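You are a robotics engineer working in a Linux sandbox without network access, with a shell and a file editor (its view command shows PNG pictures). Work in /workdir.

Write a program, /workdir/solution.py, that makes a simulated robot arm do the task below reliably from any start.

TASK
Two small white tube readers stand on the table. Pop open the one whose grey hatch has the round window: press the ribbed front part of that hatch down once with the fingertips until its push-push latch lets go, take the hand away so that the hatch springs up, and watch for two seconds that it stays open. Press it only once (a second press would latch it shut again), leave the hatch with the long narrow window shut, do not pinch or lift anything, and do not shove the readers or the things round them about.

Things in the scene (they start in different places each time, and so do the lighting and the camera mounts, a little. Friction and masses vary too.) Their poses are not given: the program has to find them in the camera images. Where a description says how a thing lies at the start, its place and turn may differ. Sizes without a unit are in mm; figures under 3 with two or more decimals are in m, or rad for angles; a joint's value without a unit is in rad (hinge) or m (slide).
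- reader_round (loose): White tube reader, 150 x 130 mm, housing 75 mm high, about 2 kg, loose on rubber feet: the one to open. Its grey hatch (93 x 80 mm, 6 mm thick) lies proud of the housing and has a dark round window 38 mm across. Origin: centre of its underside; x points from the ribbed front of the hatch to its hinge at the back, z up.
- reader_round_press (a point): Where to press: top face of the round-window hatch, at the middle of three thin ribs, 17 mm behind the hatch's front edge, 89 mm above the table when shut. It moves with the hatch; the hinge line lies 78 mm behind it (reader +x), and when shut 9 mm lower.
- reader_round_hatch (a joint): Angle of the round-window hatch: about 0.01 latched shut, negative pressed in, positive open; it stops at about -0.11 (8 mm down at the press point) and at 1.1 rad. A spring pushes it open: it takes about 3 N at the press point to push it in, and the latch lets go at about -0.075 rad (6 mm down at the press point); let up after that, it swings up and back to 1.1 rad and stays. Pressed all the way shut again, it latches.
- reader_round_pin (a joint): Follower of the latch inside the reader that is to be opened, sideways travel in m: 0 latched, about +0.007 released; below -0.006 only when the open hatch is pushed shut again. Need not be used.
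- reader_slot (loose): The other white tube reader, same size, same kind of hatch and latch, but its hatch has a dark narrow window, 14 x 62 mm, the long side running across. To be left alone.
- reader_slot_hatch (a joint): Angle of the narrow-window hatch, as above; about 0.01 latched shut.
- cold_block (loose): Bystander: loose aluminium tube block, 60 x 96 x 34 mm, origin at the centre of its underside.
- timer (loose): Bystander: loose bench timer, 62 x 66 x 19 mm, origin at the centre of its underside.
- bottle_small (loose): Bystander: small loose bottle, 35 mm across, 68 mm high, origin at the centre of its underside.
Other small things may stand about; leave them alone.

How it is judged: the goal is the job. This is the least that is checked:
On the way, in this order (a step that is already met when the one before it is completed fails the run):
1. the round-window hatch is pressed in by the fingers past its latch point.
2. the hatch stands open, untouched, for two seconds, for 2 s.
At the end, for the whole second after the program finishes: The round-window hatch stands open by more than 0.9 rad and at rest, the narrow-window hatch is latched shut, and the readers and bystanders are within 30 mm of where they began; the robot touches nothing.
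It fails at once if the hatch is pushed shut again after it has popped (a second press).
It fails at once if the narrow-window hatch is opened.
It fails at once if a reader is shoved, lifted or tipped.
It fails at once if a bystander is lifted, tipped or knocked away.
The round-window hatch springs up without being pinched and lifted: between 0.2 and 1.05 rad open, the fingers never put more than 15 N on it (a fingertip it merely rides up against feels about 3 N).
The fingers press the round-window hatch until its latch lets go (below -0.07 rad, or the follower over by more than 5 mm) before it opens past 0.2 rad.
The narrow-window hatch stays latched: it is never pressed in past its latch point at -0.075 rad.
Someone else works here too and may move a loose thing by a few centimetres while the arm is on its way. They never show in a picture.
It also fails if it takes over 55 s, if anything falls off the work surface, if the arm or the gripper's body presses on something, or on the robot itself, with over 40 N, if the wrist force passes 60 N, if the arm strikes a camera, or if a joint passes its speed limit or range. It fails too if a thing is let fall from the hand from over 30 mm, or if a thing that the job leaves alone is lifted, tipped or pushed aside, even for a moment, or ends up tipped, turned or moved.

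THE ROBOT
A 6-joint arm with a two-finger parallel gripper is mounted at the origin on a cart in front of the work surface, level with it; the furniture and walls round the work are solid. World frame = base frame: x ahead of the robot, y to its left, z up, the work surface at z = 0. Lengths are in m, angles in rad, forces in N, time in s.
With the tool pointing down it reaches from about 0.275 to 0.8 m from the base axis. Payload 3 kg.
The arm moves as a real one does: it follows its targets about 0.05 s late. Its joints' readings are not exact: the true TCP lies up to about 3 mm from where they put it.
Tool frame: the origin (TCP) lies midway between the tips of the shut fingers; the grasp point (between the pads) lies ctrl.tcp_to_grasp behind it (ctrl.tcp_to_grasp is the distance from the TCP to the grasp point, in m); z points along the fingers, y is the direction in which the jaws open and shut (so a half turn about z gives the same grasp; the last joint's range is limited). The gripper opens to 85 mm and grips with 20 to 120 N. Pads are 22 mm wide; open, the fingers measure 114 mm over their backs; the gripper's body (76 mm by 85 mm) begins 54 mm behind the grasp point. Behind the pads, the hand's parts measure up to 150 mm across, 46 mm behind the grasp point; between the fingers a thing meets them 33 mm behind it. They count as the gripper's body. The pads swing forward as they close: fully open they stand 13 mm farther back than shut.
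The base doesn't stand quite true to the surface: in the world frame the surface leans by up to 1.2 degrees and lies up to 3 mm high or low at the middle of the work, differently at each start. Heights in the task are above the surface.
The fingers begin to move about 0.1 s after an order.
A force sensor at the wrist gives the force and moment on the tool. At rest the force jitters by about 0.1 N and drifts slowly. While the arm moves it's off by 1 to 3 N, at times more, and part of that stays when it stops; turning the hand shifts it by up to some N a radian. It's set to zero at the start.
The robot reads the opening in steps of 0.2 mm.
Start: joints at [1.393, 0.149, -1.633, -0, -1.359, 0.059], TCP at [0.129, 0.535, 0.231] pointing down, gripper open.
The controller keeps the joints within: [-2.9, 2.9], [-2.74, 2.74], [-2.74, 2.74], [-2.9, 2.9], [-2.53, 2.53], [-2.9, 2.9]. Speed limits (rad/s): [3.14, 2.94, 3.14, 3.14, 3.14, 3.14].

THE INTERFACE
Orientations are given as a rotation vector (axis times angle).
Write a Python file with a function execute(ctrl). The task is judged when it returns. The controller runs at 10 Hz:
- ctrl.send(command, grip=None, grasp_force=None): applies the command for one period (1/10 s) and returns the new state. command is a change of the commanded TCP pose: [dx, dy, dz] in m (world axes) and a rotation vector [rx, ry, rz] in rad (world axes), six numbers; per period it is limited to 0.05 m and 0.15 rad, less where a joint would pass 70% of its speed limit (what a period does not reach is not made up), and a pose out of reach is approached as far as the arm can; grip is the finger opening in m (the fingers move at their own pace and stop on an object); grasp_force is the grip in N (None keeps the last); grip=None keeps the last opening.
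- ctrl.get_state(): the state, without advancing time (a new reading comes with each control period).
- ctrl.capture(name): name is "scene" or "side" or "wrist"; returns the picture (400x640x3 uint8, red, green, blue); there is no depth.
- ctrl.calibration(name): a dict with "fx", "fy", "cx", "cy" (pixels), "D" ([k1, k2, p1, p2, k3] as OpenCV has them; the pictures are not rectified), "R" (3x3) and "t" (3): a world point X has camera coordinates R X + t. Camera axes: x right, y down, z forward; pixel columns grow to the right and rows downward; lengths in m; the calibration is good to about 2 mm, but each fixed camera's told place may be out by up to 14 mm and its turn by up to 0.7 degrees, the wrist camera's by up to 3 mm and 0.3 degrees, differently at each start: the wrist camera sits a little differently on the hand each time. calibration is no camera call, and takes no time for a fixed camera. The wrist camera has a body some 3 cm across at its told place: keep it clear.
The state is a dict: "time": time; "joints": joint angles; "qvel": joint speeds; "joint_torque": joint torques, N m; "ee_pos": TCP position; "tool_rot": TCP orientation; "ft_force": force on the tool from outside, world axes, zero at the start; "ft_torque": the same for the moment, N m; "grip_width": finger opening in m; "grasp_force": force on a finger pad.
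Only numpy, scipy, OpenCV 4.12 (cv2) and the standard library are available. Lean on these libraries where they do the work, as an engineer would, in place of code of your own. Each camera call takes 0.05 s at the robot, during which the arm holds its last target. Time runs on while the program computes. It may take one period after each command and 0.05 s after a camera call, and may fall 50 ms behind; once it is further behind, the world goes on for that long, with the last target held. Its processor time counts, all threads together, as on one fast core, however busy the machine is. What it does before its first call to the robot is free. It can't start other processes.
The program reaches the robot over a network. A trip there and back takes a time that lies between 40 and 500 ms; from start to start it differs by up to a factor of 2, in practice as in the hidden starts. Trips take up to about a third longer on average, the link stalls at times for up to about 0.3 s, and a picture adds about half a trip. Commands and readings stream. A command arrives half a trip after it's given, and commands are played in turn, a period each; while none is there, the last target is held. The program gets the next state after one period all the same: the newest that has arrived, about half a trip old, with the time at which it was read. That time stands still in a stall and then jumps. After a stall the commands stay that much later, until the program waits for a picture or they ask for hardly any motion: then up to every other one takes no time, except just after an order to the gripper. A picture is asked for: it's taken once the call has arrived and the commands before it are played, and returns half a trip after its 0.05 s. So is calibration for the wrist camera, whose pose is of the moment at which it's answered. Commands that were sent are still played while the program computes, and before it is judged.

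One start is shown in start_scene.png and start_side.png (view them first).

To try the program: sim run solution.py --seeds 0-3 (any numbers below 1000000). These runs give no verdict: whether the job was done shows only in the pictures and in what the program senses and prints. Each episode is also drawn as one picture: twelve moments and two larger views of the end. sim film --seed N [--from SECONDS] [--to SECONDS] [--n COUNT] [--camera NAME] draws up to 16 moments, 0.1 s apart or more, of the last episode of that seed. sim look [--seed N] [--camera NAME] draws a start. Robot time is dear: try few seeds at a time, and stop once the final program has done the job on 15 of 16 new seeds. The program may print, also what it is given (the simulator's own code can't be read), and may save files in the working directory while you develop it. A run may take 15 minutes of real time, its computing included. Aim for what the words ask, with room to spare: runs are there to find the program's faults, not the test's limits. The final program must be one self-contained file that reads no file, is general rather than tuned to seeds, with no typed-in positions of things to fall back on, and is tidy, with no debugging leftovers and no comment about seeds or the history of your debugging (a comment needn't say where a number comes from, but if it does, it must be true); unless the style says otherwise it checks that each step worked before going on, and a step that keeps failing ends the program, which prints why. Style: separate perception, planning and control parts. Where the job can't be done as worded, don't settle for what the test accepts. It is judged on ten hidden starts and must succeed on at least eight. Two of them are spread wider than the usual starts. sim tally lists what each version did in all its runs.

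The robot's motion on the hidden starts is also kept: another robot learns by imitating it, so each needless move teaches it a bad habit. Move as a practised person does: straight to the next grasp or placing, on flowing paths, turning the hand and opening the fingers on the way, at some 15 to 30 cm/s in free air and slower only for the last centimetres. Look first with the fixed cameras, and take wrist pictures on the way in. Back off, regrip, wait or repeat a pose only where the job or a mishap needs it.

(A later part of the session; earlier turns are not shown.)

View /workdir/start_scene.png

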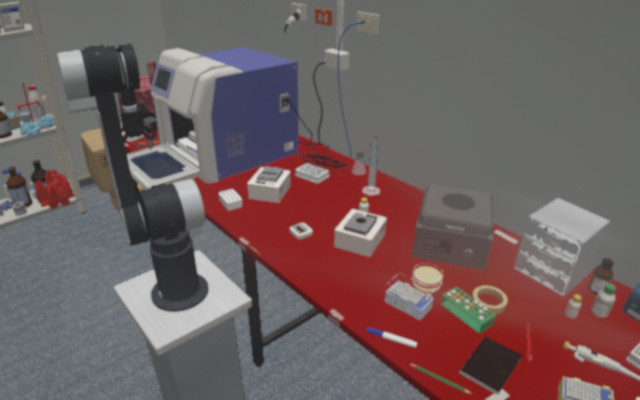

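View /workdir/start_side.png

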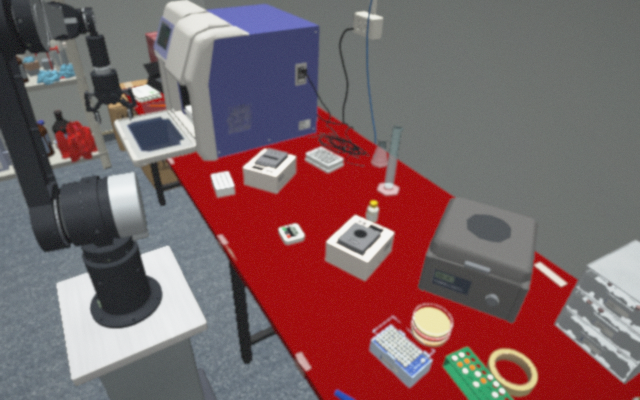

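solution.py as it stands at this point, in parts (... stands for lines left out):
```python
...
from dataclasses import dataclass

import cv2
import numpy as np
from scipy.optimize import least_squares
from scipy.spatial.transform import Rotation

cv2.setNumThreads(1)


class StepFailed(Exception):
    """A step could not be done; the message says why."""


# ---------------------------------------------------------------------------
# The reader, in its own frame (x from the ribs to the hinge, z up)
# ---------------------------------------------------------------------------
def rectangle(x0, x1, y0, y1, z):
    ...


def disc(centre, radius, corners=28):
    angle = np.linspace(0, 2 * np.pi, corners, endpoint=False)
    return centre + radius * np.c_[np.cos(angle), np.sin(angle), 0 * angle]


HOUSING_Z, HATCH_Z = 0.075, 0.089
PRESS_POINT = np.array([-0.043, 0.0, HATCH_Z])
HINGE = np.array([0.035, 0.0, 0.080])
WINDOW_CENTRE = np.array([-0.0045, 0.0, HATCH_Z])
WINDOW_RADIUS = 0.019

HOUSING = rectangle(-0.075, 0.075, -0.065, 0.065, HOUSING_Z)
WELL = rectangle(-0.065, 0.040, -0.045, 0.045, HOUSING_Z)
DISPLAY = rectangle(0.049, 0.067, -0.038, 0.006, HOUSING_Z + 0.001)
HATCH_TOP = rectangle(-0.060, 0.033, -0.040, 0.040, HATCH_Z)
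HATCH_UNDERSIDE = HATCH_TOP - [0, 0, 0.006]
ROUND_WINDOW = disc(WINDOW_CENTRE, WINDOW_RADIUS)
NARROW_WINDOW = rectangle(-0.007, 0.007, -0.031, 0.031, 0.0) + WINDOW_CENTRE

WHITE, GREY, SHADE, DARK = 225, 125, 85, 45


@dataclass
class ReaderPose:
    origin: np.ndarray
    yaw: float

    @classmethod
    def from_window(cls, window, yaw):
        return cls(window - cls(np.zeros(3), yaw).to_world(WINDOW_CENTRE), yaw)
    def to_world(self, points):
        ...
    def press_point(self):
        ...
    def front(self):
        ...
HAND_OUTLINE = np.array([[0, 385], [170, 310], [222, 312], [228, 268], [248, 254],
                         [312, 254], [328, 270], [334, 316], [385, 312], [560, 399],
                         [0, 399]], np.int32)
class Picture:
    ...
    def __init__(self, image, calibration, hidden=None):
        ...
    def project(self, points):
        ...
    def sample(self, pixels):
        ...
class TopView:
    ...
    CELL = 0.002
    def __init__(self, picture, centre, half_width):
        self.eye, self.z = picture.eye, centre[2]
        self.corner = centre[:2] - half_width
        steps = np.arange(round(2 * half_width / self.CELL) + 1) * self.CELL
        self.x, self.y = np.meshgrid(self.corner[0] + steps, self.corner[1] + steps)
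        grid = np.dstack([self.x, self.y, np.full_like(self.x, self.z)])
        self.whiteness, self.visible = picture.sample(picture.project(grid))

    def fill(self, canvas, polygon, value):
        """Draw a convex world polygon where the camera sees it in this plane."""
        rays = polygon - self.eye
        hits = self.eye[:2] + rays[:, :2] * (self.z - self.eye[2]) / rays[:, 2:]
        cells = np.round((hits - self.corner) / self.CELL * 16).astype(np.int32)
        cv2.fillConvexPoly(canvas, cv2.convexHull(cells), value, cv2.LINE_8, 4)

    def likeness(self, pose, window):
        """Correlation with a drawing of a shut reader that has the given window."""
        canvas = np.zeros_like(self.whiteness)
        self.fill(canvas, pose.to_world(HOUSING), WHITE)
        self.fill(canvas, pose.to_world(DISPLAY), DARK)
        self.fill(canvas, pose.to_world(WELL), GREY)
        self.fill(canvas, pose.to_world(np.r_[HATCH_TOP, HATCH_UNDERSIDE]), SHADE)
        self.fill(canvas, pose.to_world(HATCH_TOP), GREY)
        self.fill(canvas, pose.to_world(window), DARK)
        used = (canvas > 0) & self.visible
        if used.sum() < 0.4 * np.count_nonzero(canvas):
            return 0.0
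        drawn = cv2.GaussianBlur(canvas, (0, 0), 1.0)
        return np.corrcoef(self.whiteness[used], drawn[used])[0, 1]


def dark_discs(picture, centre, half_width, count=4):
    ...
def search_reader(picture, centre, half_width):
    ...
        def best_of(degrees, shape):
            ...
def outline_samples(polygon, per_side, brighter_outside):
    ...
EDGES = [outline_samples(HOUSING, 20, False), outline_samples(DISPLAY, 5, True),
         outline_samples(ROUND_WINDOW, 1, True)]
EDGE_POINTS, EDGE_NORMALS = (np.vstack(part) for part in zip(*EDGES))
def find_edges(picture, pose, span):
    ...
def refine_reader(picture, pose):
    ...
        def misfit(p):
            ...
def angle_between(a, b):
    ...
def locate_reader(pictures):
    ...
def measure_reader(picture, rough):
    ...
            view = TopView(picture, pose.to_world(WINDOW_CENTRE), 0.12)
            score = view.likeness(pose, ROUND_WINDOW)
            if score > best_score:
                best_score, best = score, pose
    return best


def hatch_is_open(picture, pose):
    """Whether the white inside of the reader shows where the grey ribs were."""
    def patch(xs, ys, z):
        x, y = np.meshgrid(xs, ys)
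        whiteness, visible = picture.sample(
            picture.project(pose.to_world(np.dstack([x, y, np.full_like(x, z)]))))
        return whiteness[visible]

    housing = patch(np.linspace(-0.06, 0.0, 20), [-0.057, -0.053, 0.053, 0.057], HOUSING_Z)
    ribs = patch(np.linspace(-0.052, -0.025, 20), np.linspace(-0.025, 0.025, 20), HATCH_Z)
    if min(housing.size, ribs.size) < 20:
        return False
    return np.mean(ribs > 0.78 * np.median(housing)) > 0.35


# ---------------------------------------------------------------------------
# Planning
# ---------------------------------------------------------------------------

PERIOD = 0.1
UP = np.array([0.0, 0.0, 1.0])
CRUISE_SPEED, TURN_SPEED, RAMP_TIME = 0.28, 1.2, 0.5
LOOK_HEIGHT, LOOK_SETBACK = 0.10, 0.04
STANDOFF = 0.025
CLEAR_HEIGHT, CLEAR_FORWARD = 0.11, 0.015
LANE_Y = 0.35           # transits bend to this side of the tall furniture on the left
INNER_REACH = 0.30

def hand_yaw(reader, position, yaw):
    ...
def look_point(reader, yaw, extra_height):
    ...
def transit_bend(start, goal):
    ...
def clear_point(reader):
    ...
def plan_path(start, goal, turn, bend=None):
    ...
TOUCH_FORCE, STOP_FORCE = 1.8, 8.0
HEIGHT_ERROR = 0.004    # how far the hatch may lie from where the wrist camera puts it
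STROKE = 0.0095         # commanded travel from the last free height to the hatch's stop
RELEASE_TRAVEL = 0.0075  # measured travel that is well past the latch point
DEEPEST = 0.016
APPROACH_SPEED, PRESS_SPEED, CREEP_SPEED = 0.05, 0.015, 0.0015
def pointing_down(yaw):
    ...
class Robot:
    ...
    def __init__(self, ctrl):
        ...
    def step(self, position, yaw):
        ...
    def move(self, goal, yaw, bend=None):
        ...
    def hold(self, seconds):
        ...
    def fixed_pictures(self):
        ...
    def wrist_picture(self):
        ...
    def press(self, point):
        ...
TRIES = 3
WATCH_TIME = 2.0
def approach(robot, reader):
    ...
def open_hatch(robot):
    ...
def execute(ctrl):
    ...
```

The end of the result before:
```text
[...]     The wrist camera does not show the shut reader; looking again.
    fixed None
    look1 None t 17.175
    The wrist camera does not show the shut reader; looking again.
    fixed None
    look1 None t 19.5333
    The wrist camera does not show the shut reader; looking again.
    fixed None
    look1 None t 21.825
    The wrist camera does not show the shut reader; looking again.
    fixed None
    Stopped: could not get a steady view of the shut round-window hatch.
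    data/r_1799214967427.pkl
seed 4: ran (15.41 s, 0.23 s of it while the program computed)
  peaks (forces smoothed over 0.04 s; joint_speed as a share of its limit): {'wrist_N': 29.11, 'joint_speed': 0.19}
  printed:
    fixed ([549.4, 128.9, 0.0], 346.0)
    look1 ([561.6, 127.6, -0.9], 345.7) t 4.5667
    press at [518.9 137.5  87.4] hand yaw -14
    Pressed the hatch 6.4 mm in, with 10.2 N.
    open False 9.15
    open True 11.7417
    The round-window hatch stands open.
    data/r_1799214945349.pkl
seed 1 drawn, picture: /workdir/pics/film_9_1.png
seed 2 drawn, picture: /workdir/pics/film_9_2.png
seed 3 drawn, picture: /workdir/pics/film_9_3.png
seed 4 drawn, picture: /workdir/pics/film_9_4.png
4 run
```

```bash
cd /workdir; cat > show.py <<'E'
import pickle,sys,cv2,numpy as np
np.set_printoptions(precision=1,suppress=True)
rows=[]
for f in sys.argv[1:]:
    R=pickle.load(open(f,'rb')); w=[p[1] for p in R['pics'] if p[0]=='wrist'][:4]
    rows.append(np.hstack([cv2.resize(i,(480,300),interpolation=cv2.INTER_AREA) for i in w]))
cv2.imwrite('v.png',np.vstack(rows)[...,::-1])
E
cat > tr.py <<'E'
import pickle,sys,numpy as np
np.set_printoptions(precision=1,suppress=True)
for f in sys.argv[1:]:
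    R=pickle.load(open(f,'rb')); (a,pt),(b,_)=R['ev'][:2]; print(f)
    z=R['mount'][1]['ee_pos'][2]+np.cumsum([c[2] for c,s in R['log']])
    for i in range(a+5,b+12):
        s=R['log'][i][1]; print('%s %.2f cmd %.1f'%('*' if i==b else ' ',s['time'],(z[i]-pt[2])*1e3),(s['ee_pos']-pt)*1e3,s['ft_force']-R['log'][a][1]['ft_force'])
E
python3 show.py data/r_1799214944767.pkl data/r_1799214958540.pkl data/r_1799214967427.pkl data/r_1799214945349.pkl; python3 tr.py data/r_1799214944767.pkl data/r_1799214958540.pkl data/r_1799214967427.pkl data/r_1799214945349.pkl
```

View /workdir/v.png

View /workdir/pics/part_0_0.png

```text
data/r_1799214944767.pkl
  7.22 cmd 7.5 [ 3.9 -1.3 22.1] [-0.1 -0.4 -0.7]
  7.34 cmd 6.0 [ 2.  -0.8 16.1] [-1.   0.1 -0.2]
  7.43 cmd 4.5 [ 1.  -0.6 12. ] [-0.2  0.3 -0.2]
  7.49 cmd 3.0 [ 0.6 -0.5 10.2] [-0.2  0.  -0.1]
  7.62 cmd 1.5 [ 0.3 -0.4  7.8] [-0.4  0.3 -0.5]
  7.74 cmd 0.0 [ 0.2 -0.4  5.9] [-0.2 -0.2  0.6]
  7.83 cmd -1.5 [ 0.1 -0.4  4.4] [-0.6  0.4  0.2]
  7.92 cmd -3.0 [-0.  -0.3  2.9] [-0.5 -0.4  1.5]
  8.02 cmd -4.5 [ 0.1 -0.4  1.8] [-0.5 -0.1  3.3]
  8.10 cmd -5.5 [ 0.2 -0.4  0.6] [-0.6 -0.6  3.4]
  8.22 cmd -5.6 [ 0.3 -0.5 -1.3] [ 0.3 -0.6  3.4]
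  8.30 cmd -5.8 [ 0.3 -0.6 -2.5] [1.  0.7 3.9]
  8.43 cmd -5.9 [ 0.3 -0.7 -4.3] [2.3 0.1 3.3]
  8.53 cmd -6.1 [ 0.3 -0.7 -5. ] [ 2.8 -0.5  4. ]
* 8.63 cmd -4.8 [ 0.3 -0.6 -5. ] [ 2.6 -0.5  4. ]
  8.72 cmd 0.5 [ 0.3 -0.7 -5. ] [ 2.9 -0.4  3.8]
  8.82 cmd 12.3 [ 0.3 -0.6 -5. ] [ 2.7 -0.6  4. ]
  8.93 cmd 30.3 [ 0.3 -0.6 -5. ] [ 2.6 -0.5  3.9]
  9.02 cmd 52.4 [ 0.3 -0.6 -5. ] [ 3.3 -0.8  3.7]
  9.13 cmd 74.3 [-4.1  0.5 -2.4] [ 1.2 -0.   0.8]
  9.23 cmd 92.1 [-5.1  0.7 13. ] [0.2 0.1 0. ]
  9.33 cmd 103.6 [-1.3 -0.2 36.4] [-0.4 -0.4  0.1]
  9.43 cmd 108.8 [ 2.3 -1.1 59.8] [-0.4  0.6  0.5]
  9.53 cmd 110.0 [ 6.2 -2.1 80.2] [-1.   0.4 -0.3]
  10.12 cmd 110.0 [ 13.   -5.4 109.6] [-0.3 -0.  -0.4]
  10.22 cmd 110.0 [ 13.3  -6.3 110.2] [ 0.3 -0.2 -0.2]
data/r_1799214958540.pkl
  5.83 cmd 7.4 [-0.1 -0.3 12.9] [-0.1 -0.1  0. ]
  5.89 cmd 5.9 [-0.1 -0.3 10.8] [-0.  -0.6  0.2]
  6.02 cmd 4.4 [ 0.1 -0.2  8.7] [-0.3  0.1  0. ]
  6.13 cmd 2.9 [ 0.2 -0.2  7.2] [-0.2 -0.1  0.1]
  6.22 cmd 1.4 [ 0.2 -0.2  6. ] [ 0.  -0.3  0.1]
  6.33 cmd -0.1 [ 0.2 -0.2  4.3] [ 0.1 -0.2 -0. ]
  6.43 cmd -1.6 [ 0.3 -0.2  2.9] [-0.2 -1.8  3. ]
  6.53 cmd -3.1 [ 0.3 -0.3  1.7] [ 0.  -3.6  3. ]
  6.62 cmd -4.6 [ 0.3 -0.3  0.1] [ 0.2 -4.5  3.4]
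  6.73 cmd -5.5 [ 0.4 -0.3 -1.6] [ 1.2 -4.2  3.4]
  6.83 cmd -5.6 [ 0.4 -0.3 -3. ] [ 1.5 -4.9  4. ]
  6.92 cmd -5.8 [ 0.3 -0.3 -4.5] [ 1.6 -4.4  4. ]
  7.02 cmd -5.9 [ 0.4 -0.3 -5. ] [ 1.2 -5.1  6. ]
* 7.12 cmd -4.7 [ 0.4 -0.3 -5. ] [ 1.2 -5.   5.7]
  7.23 cmd 0.7 [ 0.4 -0.3 -5. ] [ 1.1 -5.2  5.8]
  7.29 cmd 12.4 [ 0.4 -0.3 -5. ] [ 1.  -5.1  5.7]
  7.42 cmd 30.4 [ 0.4 -0.3 -5. ] [ 1.  -5.   5.6]
  7.52 cmd 52.5 [-1.4 -0.7 -4.1] [2.9 1.1 0.8]
  7.63 cmd 74.4 [-4.8 -1.7 10.9] [-0.1 -0.4 -1. ]
  7.69 cmd 92.1 [-3.6 -1.4 24.5] [-0.3 -0.2 -0.9]
  7.80 cmd 103.6 [-1.4 -1.1 50.9] [-1.1  0.   1.3]
  7.93 cmd 108.8 [ 0.5 -4.4 79.3] [-1.2 -0.5  0.3]
  7.99 cmd 110.0 [ 1.4 -6.2 89.1] [-1.4  0.9  1.1]
  8.49 cmd 110.0 [  4.6 -13.6 109.3] [ 0.2 -0.3 -0.1]
  8.58 cmd 110.0 [  4.6 -13.7 109.5] [-0.3 -0.2 -0.5]
data/r_1799214967427.pkl
  7.52 cmd 7.7 [ 0.4 -0.5 20.8] [ 0.4  0.4 -0.6]
  7.62 cmd 6.2 [ 0.1 -0.1 15.6] [-0.4  0.3 -0.3]
  7.72 cmd 4.7 [-0.1  0.2 11.6] [-0.4 -0.2 -0.1]
  7.80 cmd 3.2 [-0.   0.3  9.8] [-0.6 -0.5 -0.1]
  7.92 cmd 1.7 [0.1 0.3 8. ] [-0.6  0.1  0.1]
  8.03 cmd 0.2 [0.2 0.3 6.5] [-0.6  0.4  0.6]
  8.11 cmd -1.3 [0.2 0.4 5.3] [-0.2  0.   0.5]
  8.20 cmd -2.8 [0.1 0.4 3.8] [-0.7 -0.1 -0.3]
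  8.32 cmd -4.3 [0.2 0.3 2.2] [-1.1 -0.6  2.7]
  8.41 cmd -5.7 [0.3 0.3 1. ] [-1.1 -2.   3.1]
  8.50 cmd -5.8 [ 0.4  0.2 -0.4] [-1.3 -2.7  3.3]
  8.60 cmd -6.0 [ 0.4  0.2 -1.9] [-0.9 -3.5  3.7]
  8.72 cmd -6.1 [ 0.4  0.1 -3.8] [-0.2 -4.   3.6]
  8.81 cmd -6.3 [ 0.4  0.2 -4.9] [ 0.1 -4.2  3.5]
  8.92 cmd -6.4 [ 0.4  0.2 -5.3] [ 0.4 -4.2  3.9]
  8.99 cmd -6.6 [ 0.4  0.2 -5.3] [ 0.5 -4.   3.9]
  9.07 cmd -6.7 [ 0.4  0.2 -5.3] [ 0.5 -4.   3.8]
  9.22 cmd -6.9 [ 0.4  0.2 -5.3] [ 0.7 -4.1  3.7]
  9.32 cmd -7.0 [ 0.4  0.2 -5.3] [ 0.4 -4.1  4. ]
  9.43 cmd -7.2 [ 0.4  0.2 -5.5] [ 0.8 -4.8  5.3]
* 9.53 cmd -5.9 [ 0.4  0.2 -5.7] [ 0.9 -5.1  6.1]
  9.62 cmd -0.5 [ 0.4  0.1 -5.9] [ 1.  -5.3  8.8]
  9.69 cmd 11.3 [ 0.4  0.1 -6.2] [ 0.7 -5.5 11.2]
  9.81 cmd 29.6 [ 0.4  0.1 -6.2] [ 0.4 -5.6 11.6]
  9.90 cmd 51.8 [ 0.4  0.1 -6.2] [ 0.5 -5.4 11.8]
  10.00 cmd 74.0 [ 0.1  0.2 -6.1] [ 5.7 -8.3  8.6]
  10.10 cmd 91.9 [-4.5  2.2 -1.4] [ 0.7  0.8 -0.6]
  10.20 cmd 103.5 [-5.   2.4 16.1] [-1.1  0.8 -0.1]
  10.32 cmd 108.8 [-1.6  1.1 45.3] [-1.4 -1.3 -0.3]
  10.40 cmd 110.0 [ 0.1  0.1 62.4] [-0.5  1.3 -0.3]
  11.03 cmd 110.0 [  2.7 -13.8 109.3] [-0.5  0.3 -0.1]
  11.08 cmd 110.0 [  2.8 -14.  109.6] [-0.1  0.6 -0.5]
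data/r_1799214945349.pkl
  6.49 cmd 7.8 [ 0.9  0.4 20.8] [0.2 0.3 0.1]
  6.58 cmd 6.3 [ 0.6  0.3 16.4] [-0.3  0.4 -0.4]
  6.69 cmd 4.8 [ 0.2  0.1 11.9] [ 0.3 -0.1 -0.5]
  6.79 cmd 3.3 [0.1 0.  9.6] [-0.1  0.2 -0.5]
  6.90 cmd 1.8 [0.2 0.1 8. ] [ 0.7  0.3 -0. ]
  7.00 cmd 0.3 [0.3 0.1 6.7] [-0.  -0.1  1.4]
  7.08 cmd -1.2 [0.1 0.1 5.5] [-1.4  0.9  2.5]
  7.16 cmd -2.7 [0.1 0.1 4.4] [-2.3  1.4  3.2]
  7.26 cmd -4.2 [-0.1  0.   2.8] [-3.2  2.6  3.7]
  7.40 cmd -5.5 [-0.1  0.   0.6] [-3.9  2.6  3.9]
  7.47 cmd -5.6 [-0.2  0.  -0.6] [-4.3  2.7  4. ]
  7.60 cmd -5.8 [-0.1  0.1 -2.4] [-6.3  3.5 10.3]
* 7.68 cmd -4.5 [-0.1  0.1 -2.9] [-9.3  3.8 18.9]
  7.78 cmd 0.8 [-0.   0.1 -3.2] [-12.2   4.3  25.9]
  7.90 cmd 12.5 [-0.   0.1 -3.3] [-12.3   4.5  25.3]
  8.00 cmd 30.5 [-0.   0.1 -3.3] [-12.7   4.3  25.4]
  8.09 cmd 52.5 [-0.   0.1 -3.3] [-12.6   4.4  25.3]
  8.18 cmd 74.4 [-0.4 -0.  -2.8] [ 0.2  4.5 10.7]
  8.28 cmd 92.2 [-3.1 -1.   2.6] [ 1.3  0.9 -0.4]
  8.38 cmd 103.6 [-5.6 -1.9 19.1] [-1.4  0.7 -0.9]
  8.44 cmd 108.8 [-6.  -2.  33.8] [-1.2  0.4 -0.4]
  8.60 cmd 110.0 [-9.  -3.  69.3] [-0.7 -0.6 -1. ]
  9.23 cmd 110.0 [-14.6   3.5 109.5] [0.4 0.  0.2]
  9.32 cmd 110.0 [-14.5   3.6 110. ] [0.  0.  0.3]
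```

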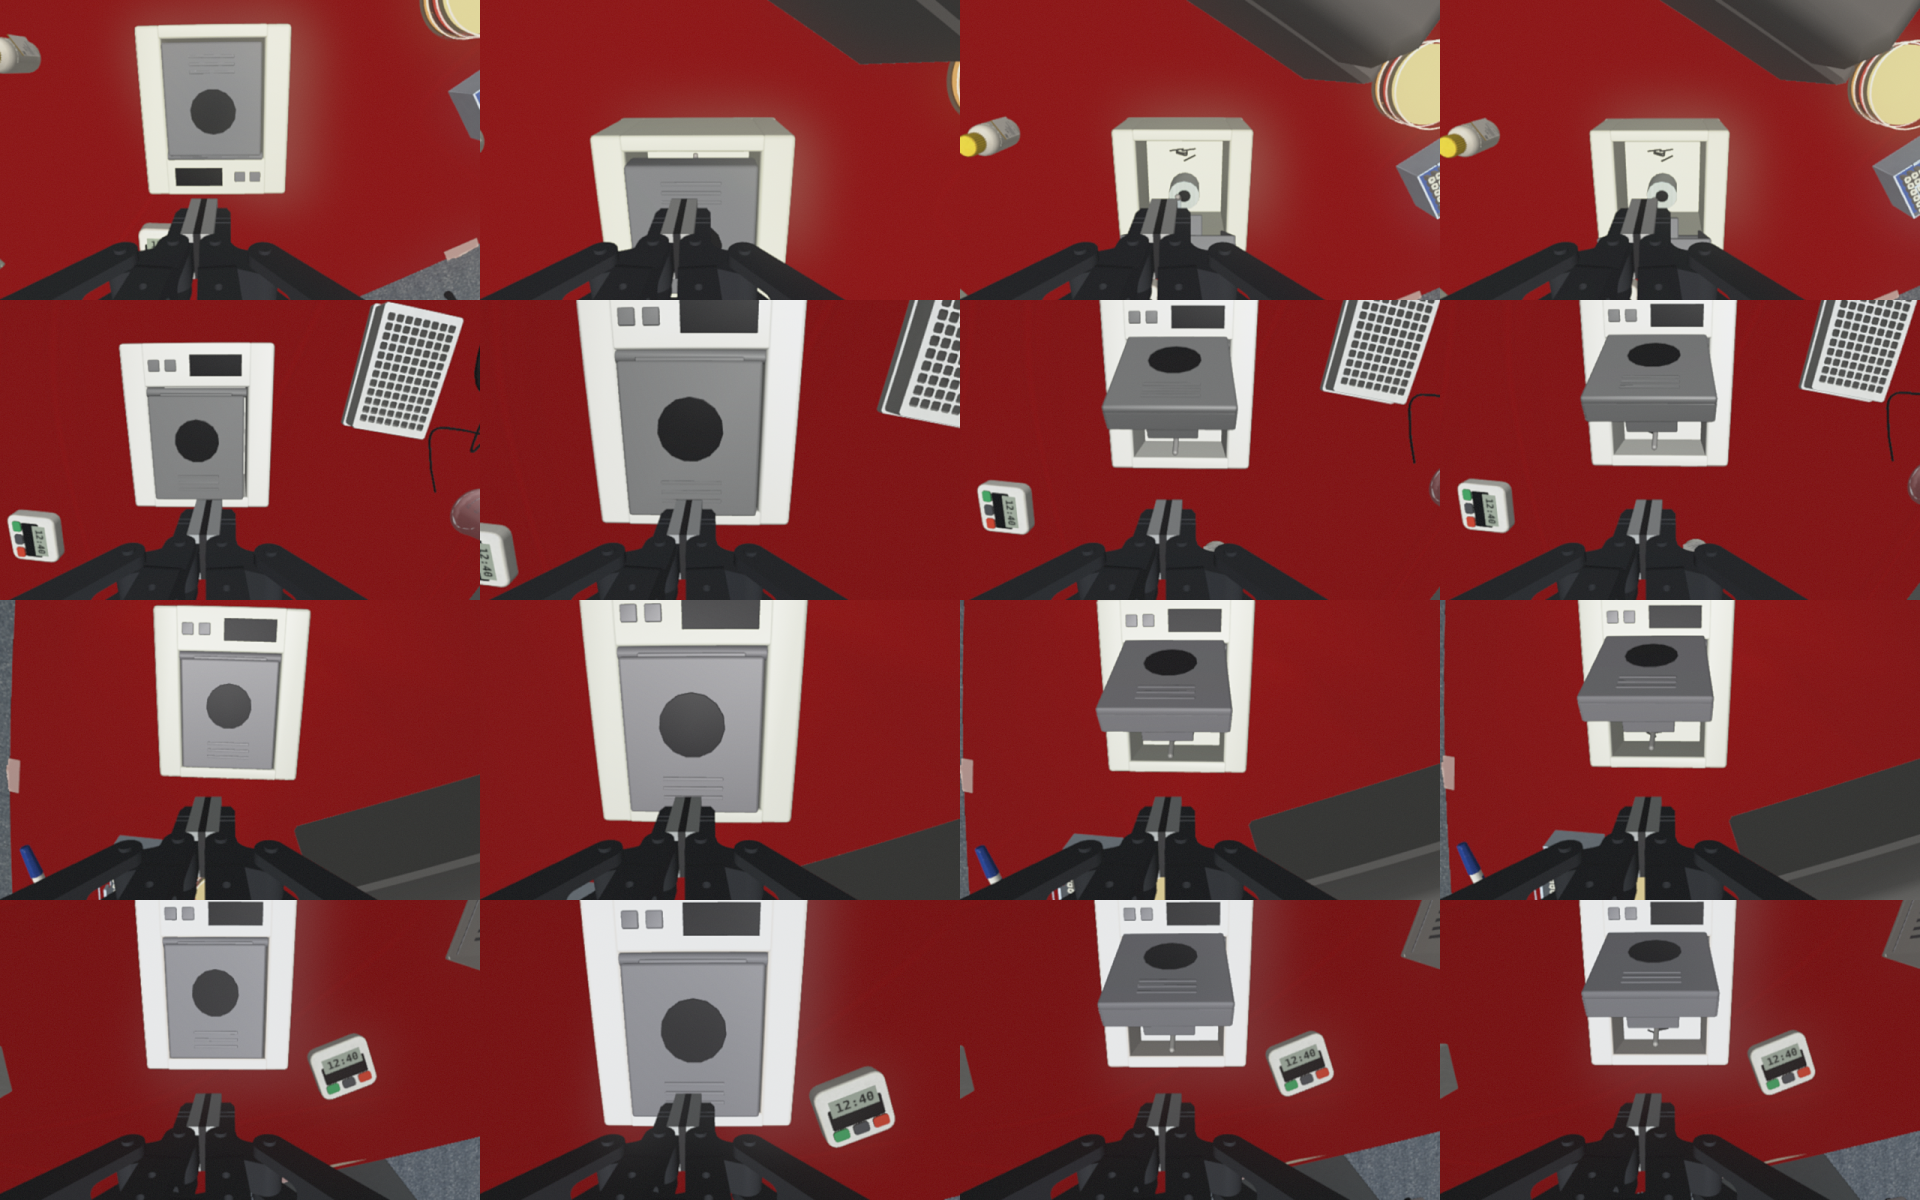

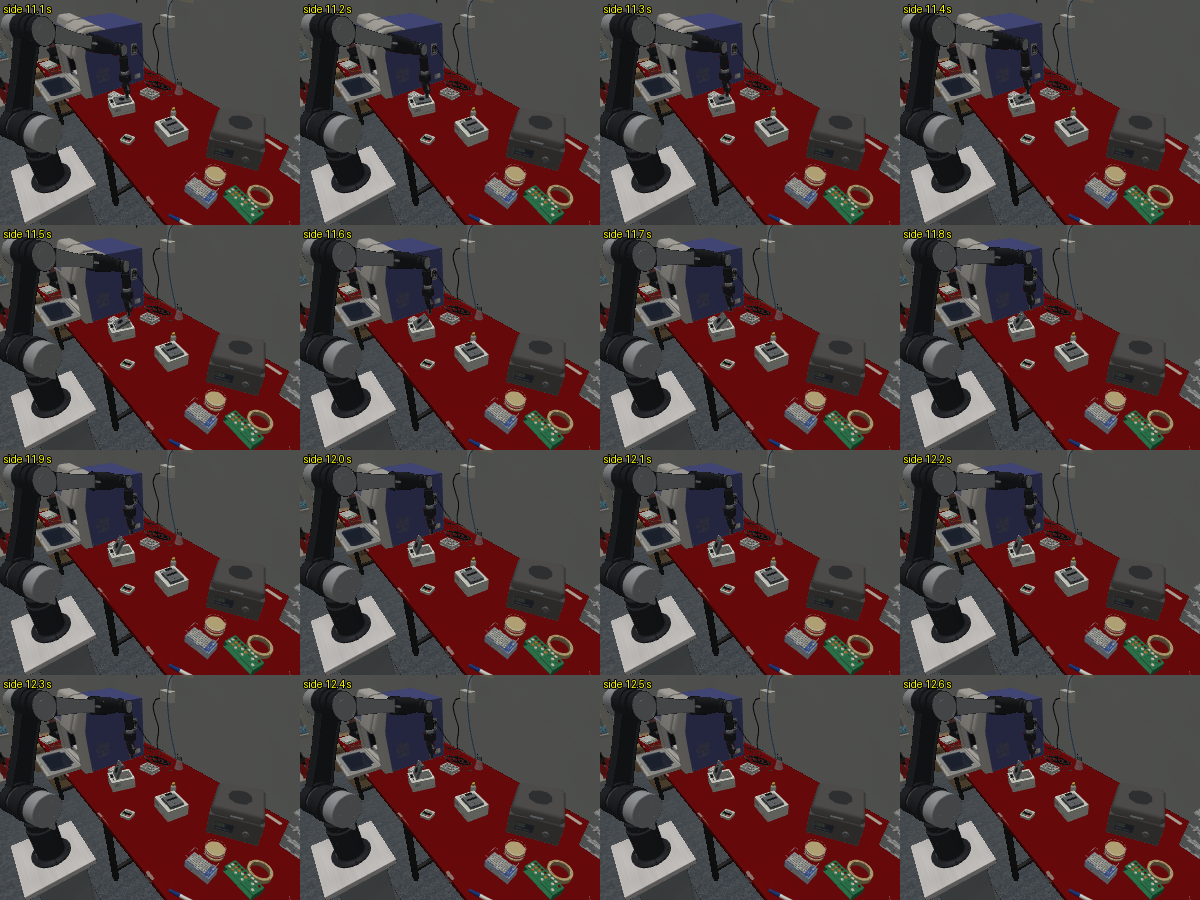

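```bash
cd /workdir; cat > lib.py <<'E'
import pickle,glob,numpy as np
from scipy.spatial.transform import Rotation
import solution as S
def load(f):
    R=pickle.load(open(f,'rb')); c,s=R['mount']; T=Rotation.from_rotvec(s['tool_rot']).as_matrix()
    R0=c['R']@T; t0=c['R']@s['ee_pos']+c['t']; W=[]
    for n,im,cal,st in R['pics']:
        if n=='wrist':
            Rr=R0@Rotation.from_rotvec(st['tool_rot']).as_matrix().T
            W.append(S.Picture(im,dict(c,R=Rr,t=t0-Rr@st['ee_pos']),S.HAND_OUTLINE))
    return R,W,S.ReaderPose(*R['pose'])
E
cat > ba.py <<'E'
from lib import *
from scipy.optimize import least_squares
np.set_printoptions(precision=2,suppress=True)
obs=[]
for f in sorted(glob.glob('data/r_*.pkl')):
    R,W,p=load(f)
    for w in W[:2]: obs.append((w,S.refine_reader(w,p)))
o=pickle.load(open('data/survey.pkl','rb'))[0][:3]+[x[1:] for x in pickle.load(open('data/exp0.pkl','rb'))[0] if x[0]=='wrist']
for im,c,s in o:
    w=S.Picture(im,c,S.HAND_OUTLINE); obs.append((w,S.refine_reader(w,S.ReaderPose(np.array([.5395,.2845,.005]),2.88))))
obs=[(w,p,S.find_edges(w,p,4)) for w,p in obs if p]
def pts(m):
    m=m*1e-3
    return np.vstack([S.outline_samples(S.rectangle(-.075+m[0],.075-m[0],-.065+m[0],.065-m[0],.075+m[1]),20,0)[0],
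     S.outline_samples(S.rectangle(.049+m[2],.067+m[3],-.038+m[4],.006+m[5],.076+m[6]),5,1)[0],
     S.outline_samples(S.disc(S.WINDOW_CENTRE+[m[7],0,.001],.019+m[8]),1,1)[0]])
def res(x):
    P=pts(x[:9]); r=[]
    for (w,p,(t,n,se,fo)),d in zip(obs,x[9:].reshape(-1,4)):
        q=S.ReaderPose(p.origin+d[:3]*1e-3,p.yaw+d[3]*1e-2); r.append(((w.project(q.to_world(P))-t)*n).sum(1)[fo])
    return np.r_[np.concatenate(r),x[0]*20]
x0=np.zeros(9+4*len(obs)); f=least_squares(res,x0,loss='soft_l1',f_scale=.5)
print(res(x0).std(),f.fun.std(),f.x[:9]); print(f.x[9:].reshape(-1,4)); print([round(p.origin[2]*1e3,1) for w,p,_ in obs])
E
python3 ba.py
python3 -c "
import pickle,cv2,numpy as np
a=[[p[1] for p in pickle.load(open(f,'rb'))['pics'] if p[0]=='wrist'][3] for f in ('data/r_1799214944767.pkl','data/r_1799214958540.pkl')]
cv2.imwrite('v.png',cv2.resize(np.hstack([a[0][120:380,170:430],a[1][0:260,160:420]]),None,fx=3,fy=3,interpolation=cv2.INTER_CUBIC)[...,::-1])"
```

View /workdir/v.png

```text
0.6806297347282828 0.5605781038480886 [ 0.02 -1.9  -0.96 -1.51  0.46  0.01  0.51 -0.48 -0.28]
[[-0.06 -0.06  2.15  0.02]
 [ 0.03 -0.03  1.95 -0.01]
 [ 0.51 -0.24  2.5  -0.06]
 [ 0.81 -0.28  2.04 -0.14]
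 [-0.07  0.48  1.9  -0.07]
 [-0.26  0.76  2.21 -0.23]
 [-0.08  0.41  2.11  0.01]
 [-0.1   0.79  1.95 -0.05]
 [ 0.1  -0.1   2.03  0.01]
 [ 0.08 -0.07  1.73  0.  ]
 [-0.17  0.36  2.01 -0.38]
 [-0.53  0.14  1.61  0.13]
 [ 0.16 -0.09  1.85  0.06]
 [-0.43  0.1   1.65  0.02]]
[np.float64(-2.3), np.float64(-2.1), np.float64(-0.9), np.float64(-1.6), np.float64(-2.1), np.float64(-1.5), np.float64(-6.5), np.float64(-6.8), np.float64(4.8), np.float64(4.6), np.float64(6.3), np.float64(5.3), np.float64(4.3), np.float64(7.8)]
```

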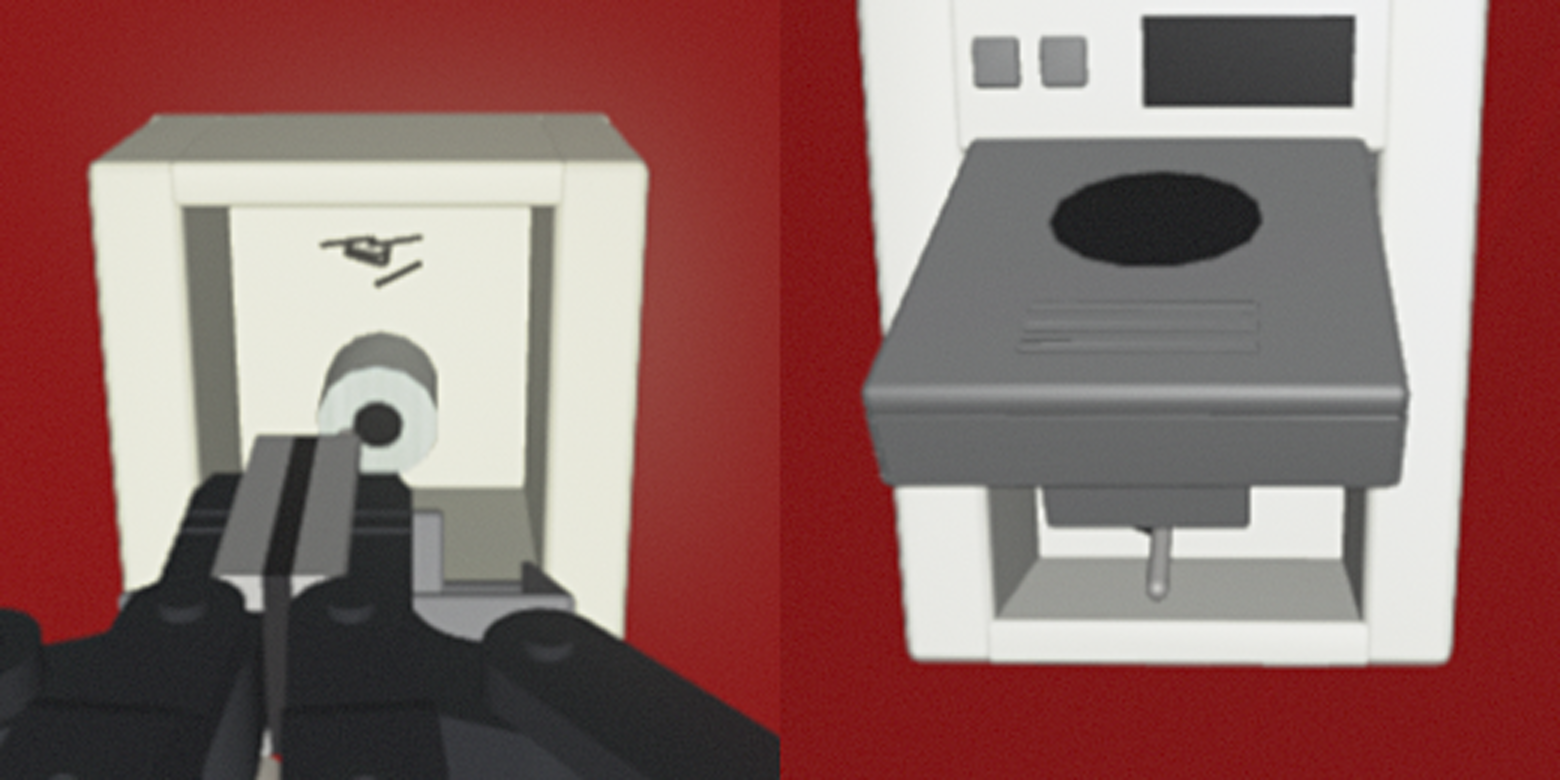

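```bash
cd /workdir; python3 - <<'E'
s=open('solution.py').read()
def rep(a,b):
    global s
    assert s.count(a)==1,a
    s=s.replace(a,b)
a=s.index('HOUSING_Z, HATCH_Z ='); b=s.index('WHITE, GREY')
s=s[:a]+'''HATCH_Z = 0.089
HINGE = np.array([0.035, 0.0, 0.080])
PRESS_POINT = np.array([-0.043, 0.0, HATCH_Z + 0.0015])     # on top of the ribs
WINDOW_CENTRE = np.array([-0.005, 0.0, HATCH_Z + 0.001])
WINDOW_RADIUS = 0.019

HOUSING = rectangle(-0.075, 0.075, -0.065, 0.065, 0.073)    # outline of its rounded top
WELL = rectangle(-0.065, 0.040, -0.045, 0.045, 0.075)
WELL_FLOOR = WELL - [0, 0, 0.067]
DISPLAY = rectangle(0.048, 0.066, -0.038, 0.006, 0.076)
HATCH_TOP = rectangle(-0.060, 0.033, -0.040, 0.040, HATCH_Z)
HATCH_BODY = np.r_[HATCH_TOP, HATCH_TOP - [0, 0, 0.015]]
ROUND_WINDOW = disc(WINDOW_CENTRE, WINDOW_RADIUS)
NARROW_WINDOW = rectangle(-0.007, 0.007, -0.031, 0.031, 0.0) + WINDOW_CENTRE

'''+s[b:]
rep('''@dataclass
class ReaderPose''','''def swung(points, angle):
    """Points of the hatch when it stands open by angle."""
    c, s = np.cos(angle), np.sin(angle)
    return (points - HINGE) @ np.array([[c, 0, -s], [0, 1, 0], [s, 0, c]]) + HINGE


@dataclass
class ReaderPose''')
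a=s.index('    def fill(self'); b=s.index('        used = (canvas')
s=s[:a]+'''    def covered(self, points):
        """The cells in which the camera sees the convex hull of some world points."""
        rays = points - self.eye
        hits = self.eye[:2] + rays[:, :2] * (self.z - self.eye[2]) / rays[:, 2:]
        cells = np.round((hits - self.corner) / self.CELL * 16).astype(np.int32)
        mask = np.zeros(self.whiteness.shape, np.uint8)
        return cv2.fillConvexPoly(mask, cv2.convexHull(cells), 1, cv2.LINE_8, 4).view(bool)

    def likeness(self, pose, window, angle=0.0):
        """Correlation with a drawing of a reader that has this window and hatch angle."""
        def part(points):
            return self.covered(pose.to_world(points))

        canvas = np.zeros_like(self.whiteness)
        canvas[part(HOUSING)] = WHITE
        canvas[part(DISPLAY)] = DARK
        well = part(WELL)
        canvas[well] = GREY
        canvas[well & part(WELL_FLOOR)] = WHITE
        canvas[part(swung(HATCH_BODY, angle))] = SHADE
        if pose.to_world(swung(UP + HINGE, angle) - HINGE) @ (self.eye - pose.to_world(HINGE)) > 0:
            canvas[part(swung(HATCH_TOP, angle))] = GREY
            canvas[part(swung(window, angle))] = DARK
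'''+s[b:]
rep('''        if pose.to_world(swung(UP + HINGE, angle) - HINGE) @ (self.eye - pose.to_world(HINGE)) > 0:
''','''        top, above = pose.to_world(swung(np.array([WINDOW_CENTRE, WINDOW_CENTRE + UP]), angle))
        if (above - top) @ (self.eye - top) > 0:
''')
rep("UP = np.array([0.0, 0.0, 1.0])\n","")
rep("cv2.setNumThreads(1)\n","cv2.setNumThreads(1)\n\nUP = np.array([0.0, 0.0, 1.0])\n")
a=s.index('def hatch_is_open'); b=s.index('# ----',a)
s=s[:a]+'''def hatch_angle(picture, pose):
    """The least hatch angle that explains a wrist picture; 0 if the reader does not show."""
    view = TopView(picture, pose.to_world(WINDOW_CENTRE), 0.12)
    angles = np.linspace(0, 1.1, 23)
    scores = np.array([view.likeness(pose, ROUND_WINDOW, angle) for angle in angles])
    return angles[scores.argmax()] if scores.max() > 0.6 else 0.0


'''+s[b:]
rep("CRUISE_SPEED, TURN_SPEED, RAMP_TIME = 0.28, 1.2, 0.5","CRUISE_SPEED, TURN_SPEED, RAMP_TIME = 0.28, 1.2, 0.7")
open('solution.py','w').write(s)
E
cat > t3.py <<'E'
from lib import *
import time
np.set_printoptions(precision=2,suppress=True,linewidth=200)
for f in sorted(glob.glob('data/r_*.pkl')):
    R,W,p=load(f); t=time.process_time()
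    P=[S.Picture(x[1],x[2]) for x in R['pics'][:2]]
    print(f,S.locate_reader(P),time.process_time()-t)
    for q in P: print('   ',np.sort([s for s,_ in S.search_reader(q,np.array([.5,0,.089]),.55)])[::-1][:4])
    t=time.process_time();p=S.measure_reader(W[0],p); print(p.origin*1e3,time.process_time()-t); p=S.refine_reader(W[1],p); print(p.origin*1e3)
    for w in W[:4]:
        v=S.TopView(w,p.to_world(S.WINDOW_CENTRE),.12); print(np.array([v.likeness(p,S.ROUND_WINDOW,a) for a in np.arange(0,1.25,.05)]),S.hatch_angle(w,p))
E
python3 t3.py
```

```text
data/r_1799214944767.pkl ReaderPose(origin=array([ 0.61, -0.18, -0.  ]), yaw=np.float64(2.6441738167714095)) 0.25149589400000005
    [0.9  0.49 0.41]
    [0.91 0.53 0.48 0.43]
[ 609.9  -175.45   -0.34] 0.044639773999999965
[ 609.99 -174.92   -0.13]
[0.9  0.9  0.9  0.89 0.88 0.87 0.86 0.85 0.83 0.8  0.78 0.75 0.72 0.68 0.65 0.62 0.59 0.58 0.57 0.56 0.53 0.48 0.41 0.35 0.31] 0.0
[0. 0. 0. 0. 0. 0. 0. 0. 0. 0. 0. 0. 0. 0. 0. 0. 0. 0. 0. 0. 0. 0. 0. 0. 0.] 0.0
[0.42 0.43 0.44 0.45 0.44 0.43 0.41 0.41 0.43 0.45 0.47 0.49 0.48 0.49 0.53 0.57 0.6  0.63 0.65 0.7  0.74 0.78 0.78 0.78 0.78] 1.05
[0.42 0.43 0.43 0.44 0.43 0.42 0.4  0.4  0.41 0.44 0.46 0.48 0.47 0.48 0.51 0.54 0.58 0.59 0.63 0.67 0.72 0.76 0.76 0.76 0.76] 1.1
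data/r_1799214945349.pkl ReaderPose(origin=array([ 0.55,  0.13, -0.  ]), yaw=np.float64(-0.2792526803190925)) 0.240599024
    [0.91 0.53 0.53 0.52]
    [0.86 0.56 0.5  0.42]
[562.1  127.37   1.37] 0.05910572599999986
[561.42 126.75   0.29]
[0.89 0.89 0.88 0.88 0.87 0.87 0.87 0.85 0.85 0.83 0.82 0.81 0.79 0.77 0.75 0.73 0.71 0.68 0.66 0.63 0.6  0.58 0.56 0.56 0.52] 0.0
[0.89 0.89 0.88 0.87 0.86 0.86 0.84 0.83 0.81 0.8  0.78 0.76 0.75 0.73 0.71 0.68 0.64 0.59 0.56 0.55 0.53 0.52 0.52 0.52 0.54] 0.0
[0.66 0.66 0.66 0.66 0.66 0.66 0.66 0.66 0.67 0.67 0.68 0.68 0.69 0.69 0.7  0.69 0.69 0.69 0.74 0.77 0.78 0.76 0.72 0.68 0.64] 1.0
[0.65 0.65 0.65 0.65 0.65 0.65 0.65 0.65 0.64 0.65 0.65 0.66 0.66 0.67 0.68 0.68 0.67 0.66 0.7  0.74 0.79 0.82 0.82 0.78 0.74] 1.1
data/r_1799214958540.pkl ReaderPose(origin=array([ 0.64,  0.24, -0.  ]), yaw=np.float64(1.9198621771937625)) 0.22949226300000003
    [0.93 0.64 0.46 0.45]
    [0.92 0.63 0.58 0.5 ]
[629.81 207.46  -0.58] 0.037588949999999954
[630.03 208.33   0.5 ]
[0.88 0.88 0.87 0.86 0.86 0.85 0.85 0.84 0.84 0.83 0.82 0.81 0.79 0.78 0.76 0.75 0.74 0.73 0.72 0.71 0.69 0.68 0.67 0.67 0.67] 0.0
[0.91 0.9  0.9  0.89 0.88 0.87 0.86 0.84 0.83 0.81 0.79 0.78 0.76 0.74 0.72 0.69 0.66 0.61 0.57 0.57 0.55 0.53 0.53 0.53 0.55] 0.0
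[0.7  0.7  0.7  0.7  0.7  0.7  0.71 0.71 0.71 0.72 0.73 0.73 0.74 0.74 0.76 0.76 0.77 0.79 0.84 0.87 0.86 0.78 0.7  0.61 0.55] 0.9500000000000001
[0.68 0.69 0.68 0.68 0.68 0.68 0.68 0.68 0.67 0.68 0.68 0.68 0.69 0.7  0.71 0.71 0.71 0.73 0.77 0.83 0.86 0.86 0.8  0.71 0.63] 1.05
data/r_1799214967427.pkl ReaderPose(origin=array([ 0.53, -0.22, -0.  ]), yaw=np.float64(1.7976891295541595)) 0.2244974110000002
    [0.9  0.48 0.46 0.42]
    [0.91 0.5  0.45 0.44]
[ 539.49 -211.28   -4.54] 0.029456463000000266
[ 540.4  -208.35   -4.84]
[0.69 0.7  0.7  0.7  0.69 0.69 0.68 0.67 0.66 0.65 0.64 0.63 0.61 0.59 0.57 0.55 0.53 0.51 0.49 0.47 0.45 0.43 0.43 0.42 0.39] 0.1
[0.86 0.85 0.85 0.84 0.83 0.82 0.81 0.79 0.77 0.76 0.74 0.72 0.71 0.68 0.65 0.62 0.56 0.53 0.52 0.5  0.48 0.47 0.46 0.48 0.51] 0.0
[0.6  0.61 0.61 0.61 0.62 0.62 0.62 0.63 0.63 0.64 0.64 0.64 0.64 0.65 0.64 0.63 0.63 0.63 0.67 0.69 0.68 0.64 0.6  0.56 0.51] 0.9500000000000001
[0.63 0.63 0.63 0.63 0.63 0.64 0.64 0.64 0.64 0.64 0.65 0.66 0.66 0.66 0.66 0.65 0.64 0.64 0.67 0.72 0.74 0.74 0.71 0.67 0.62] 1.05
```

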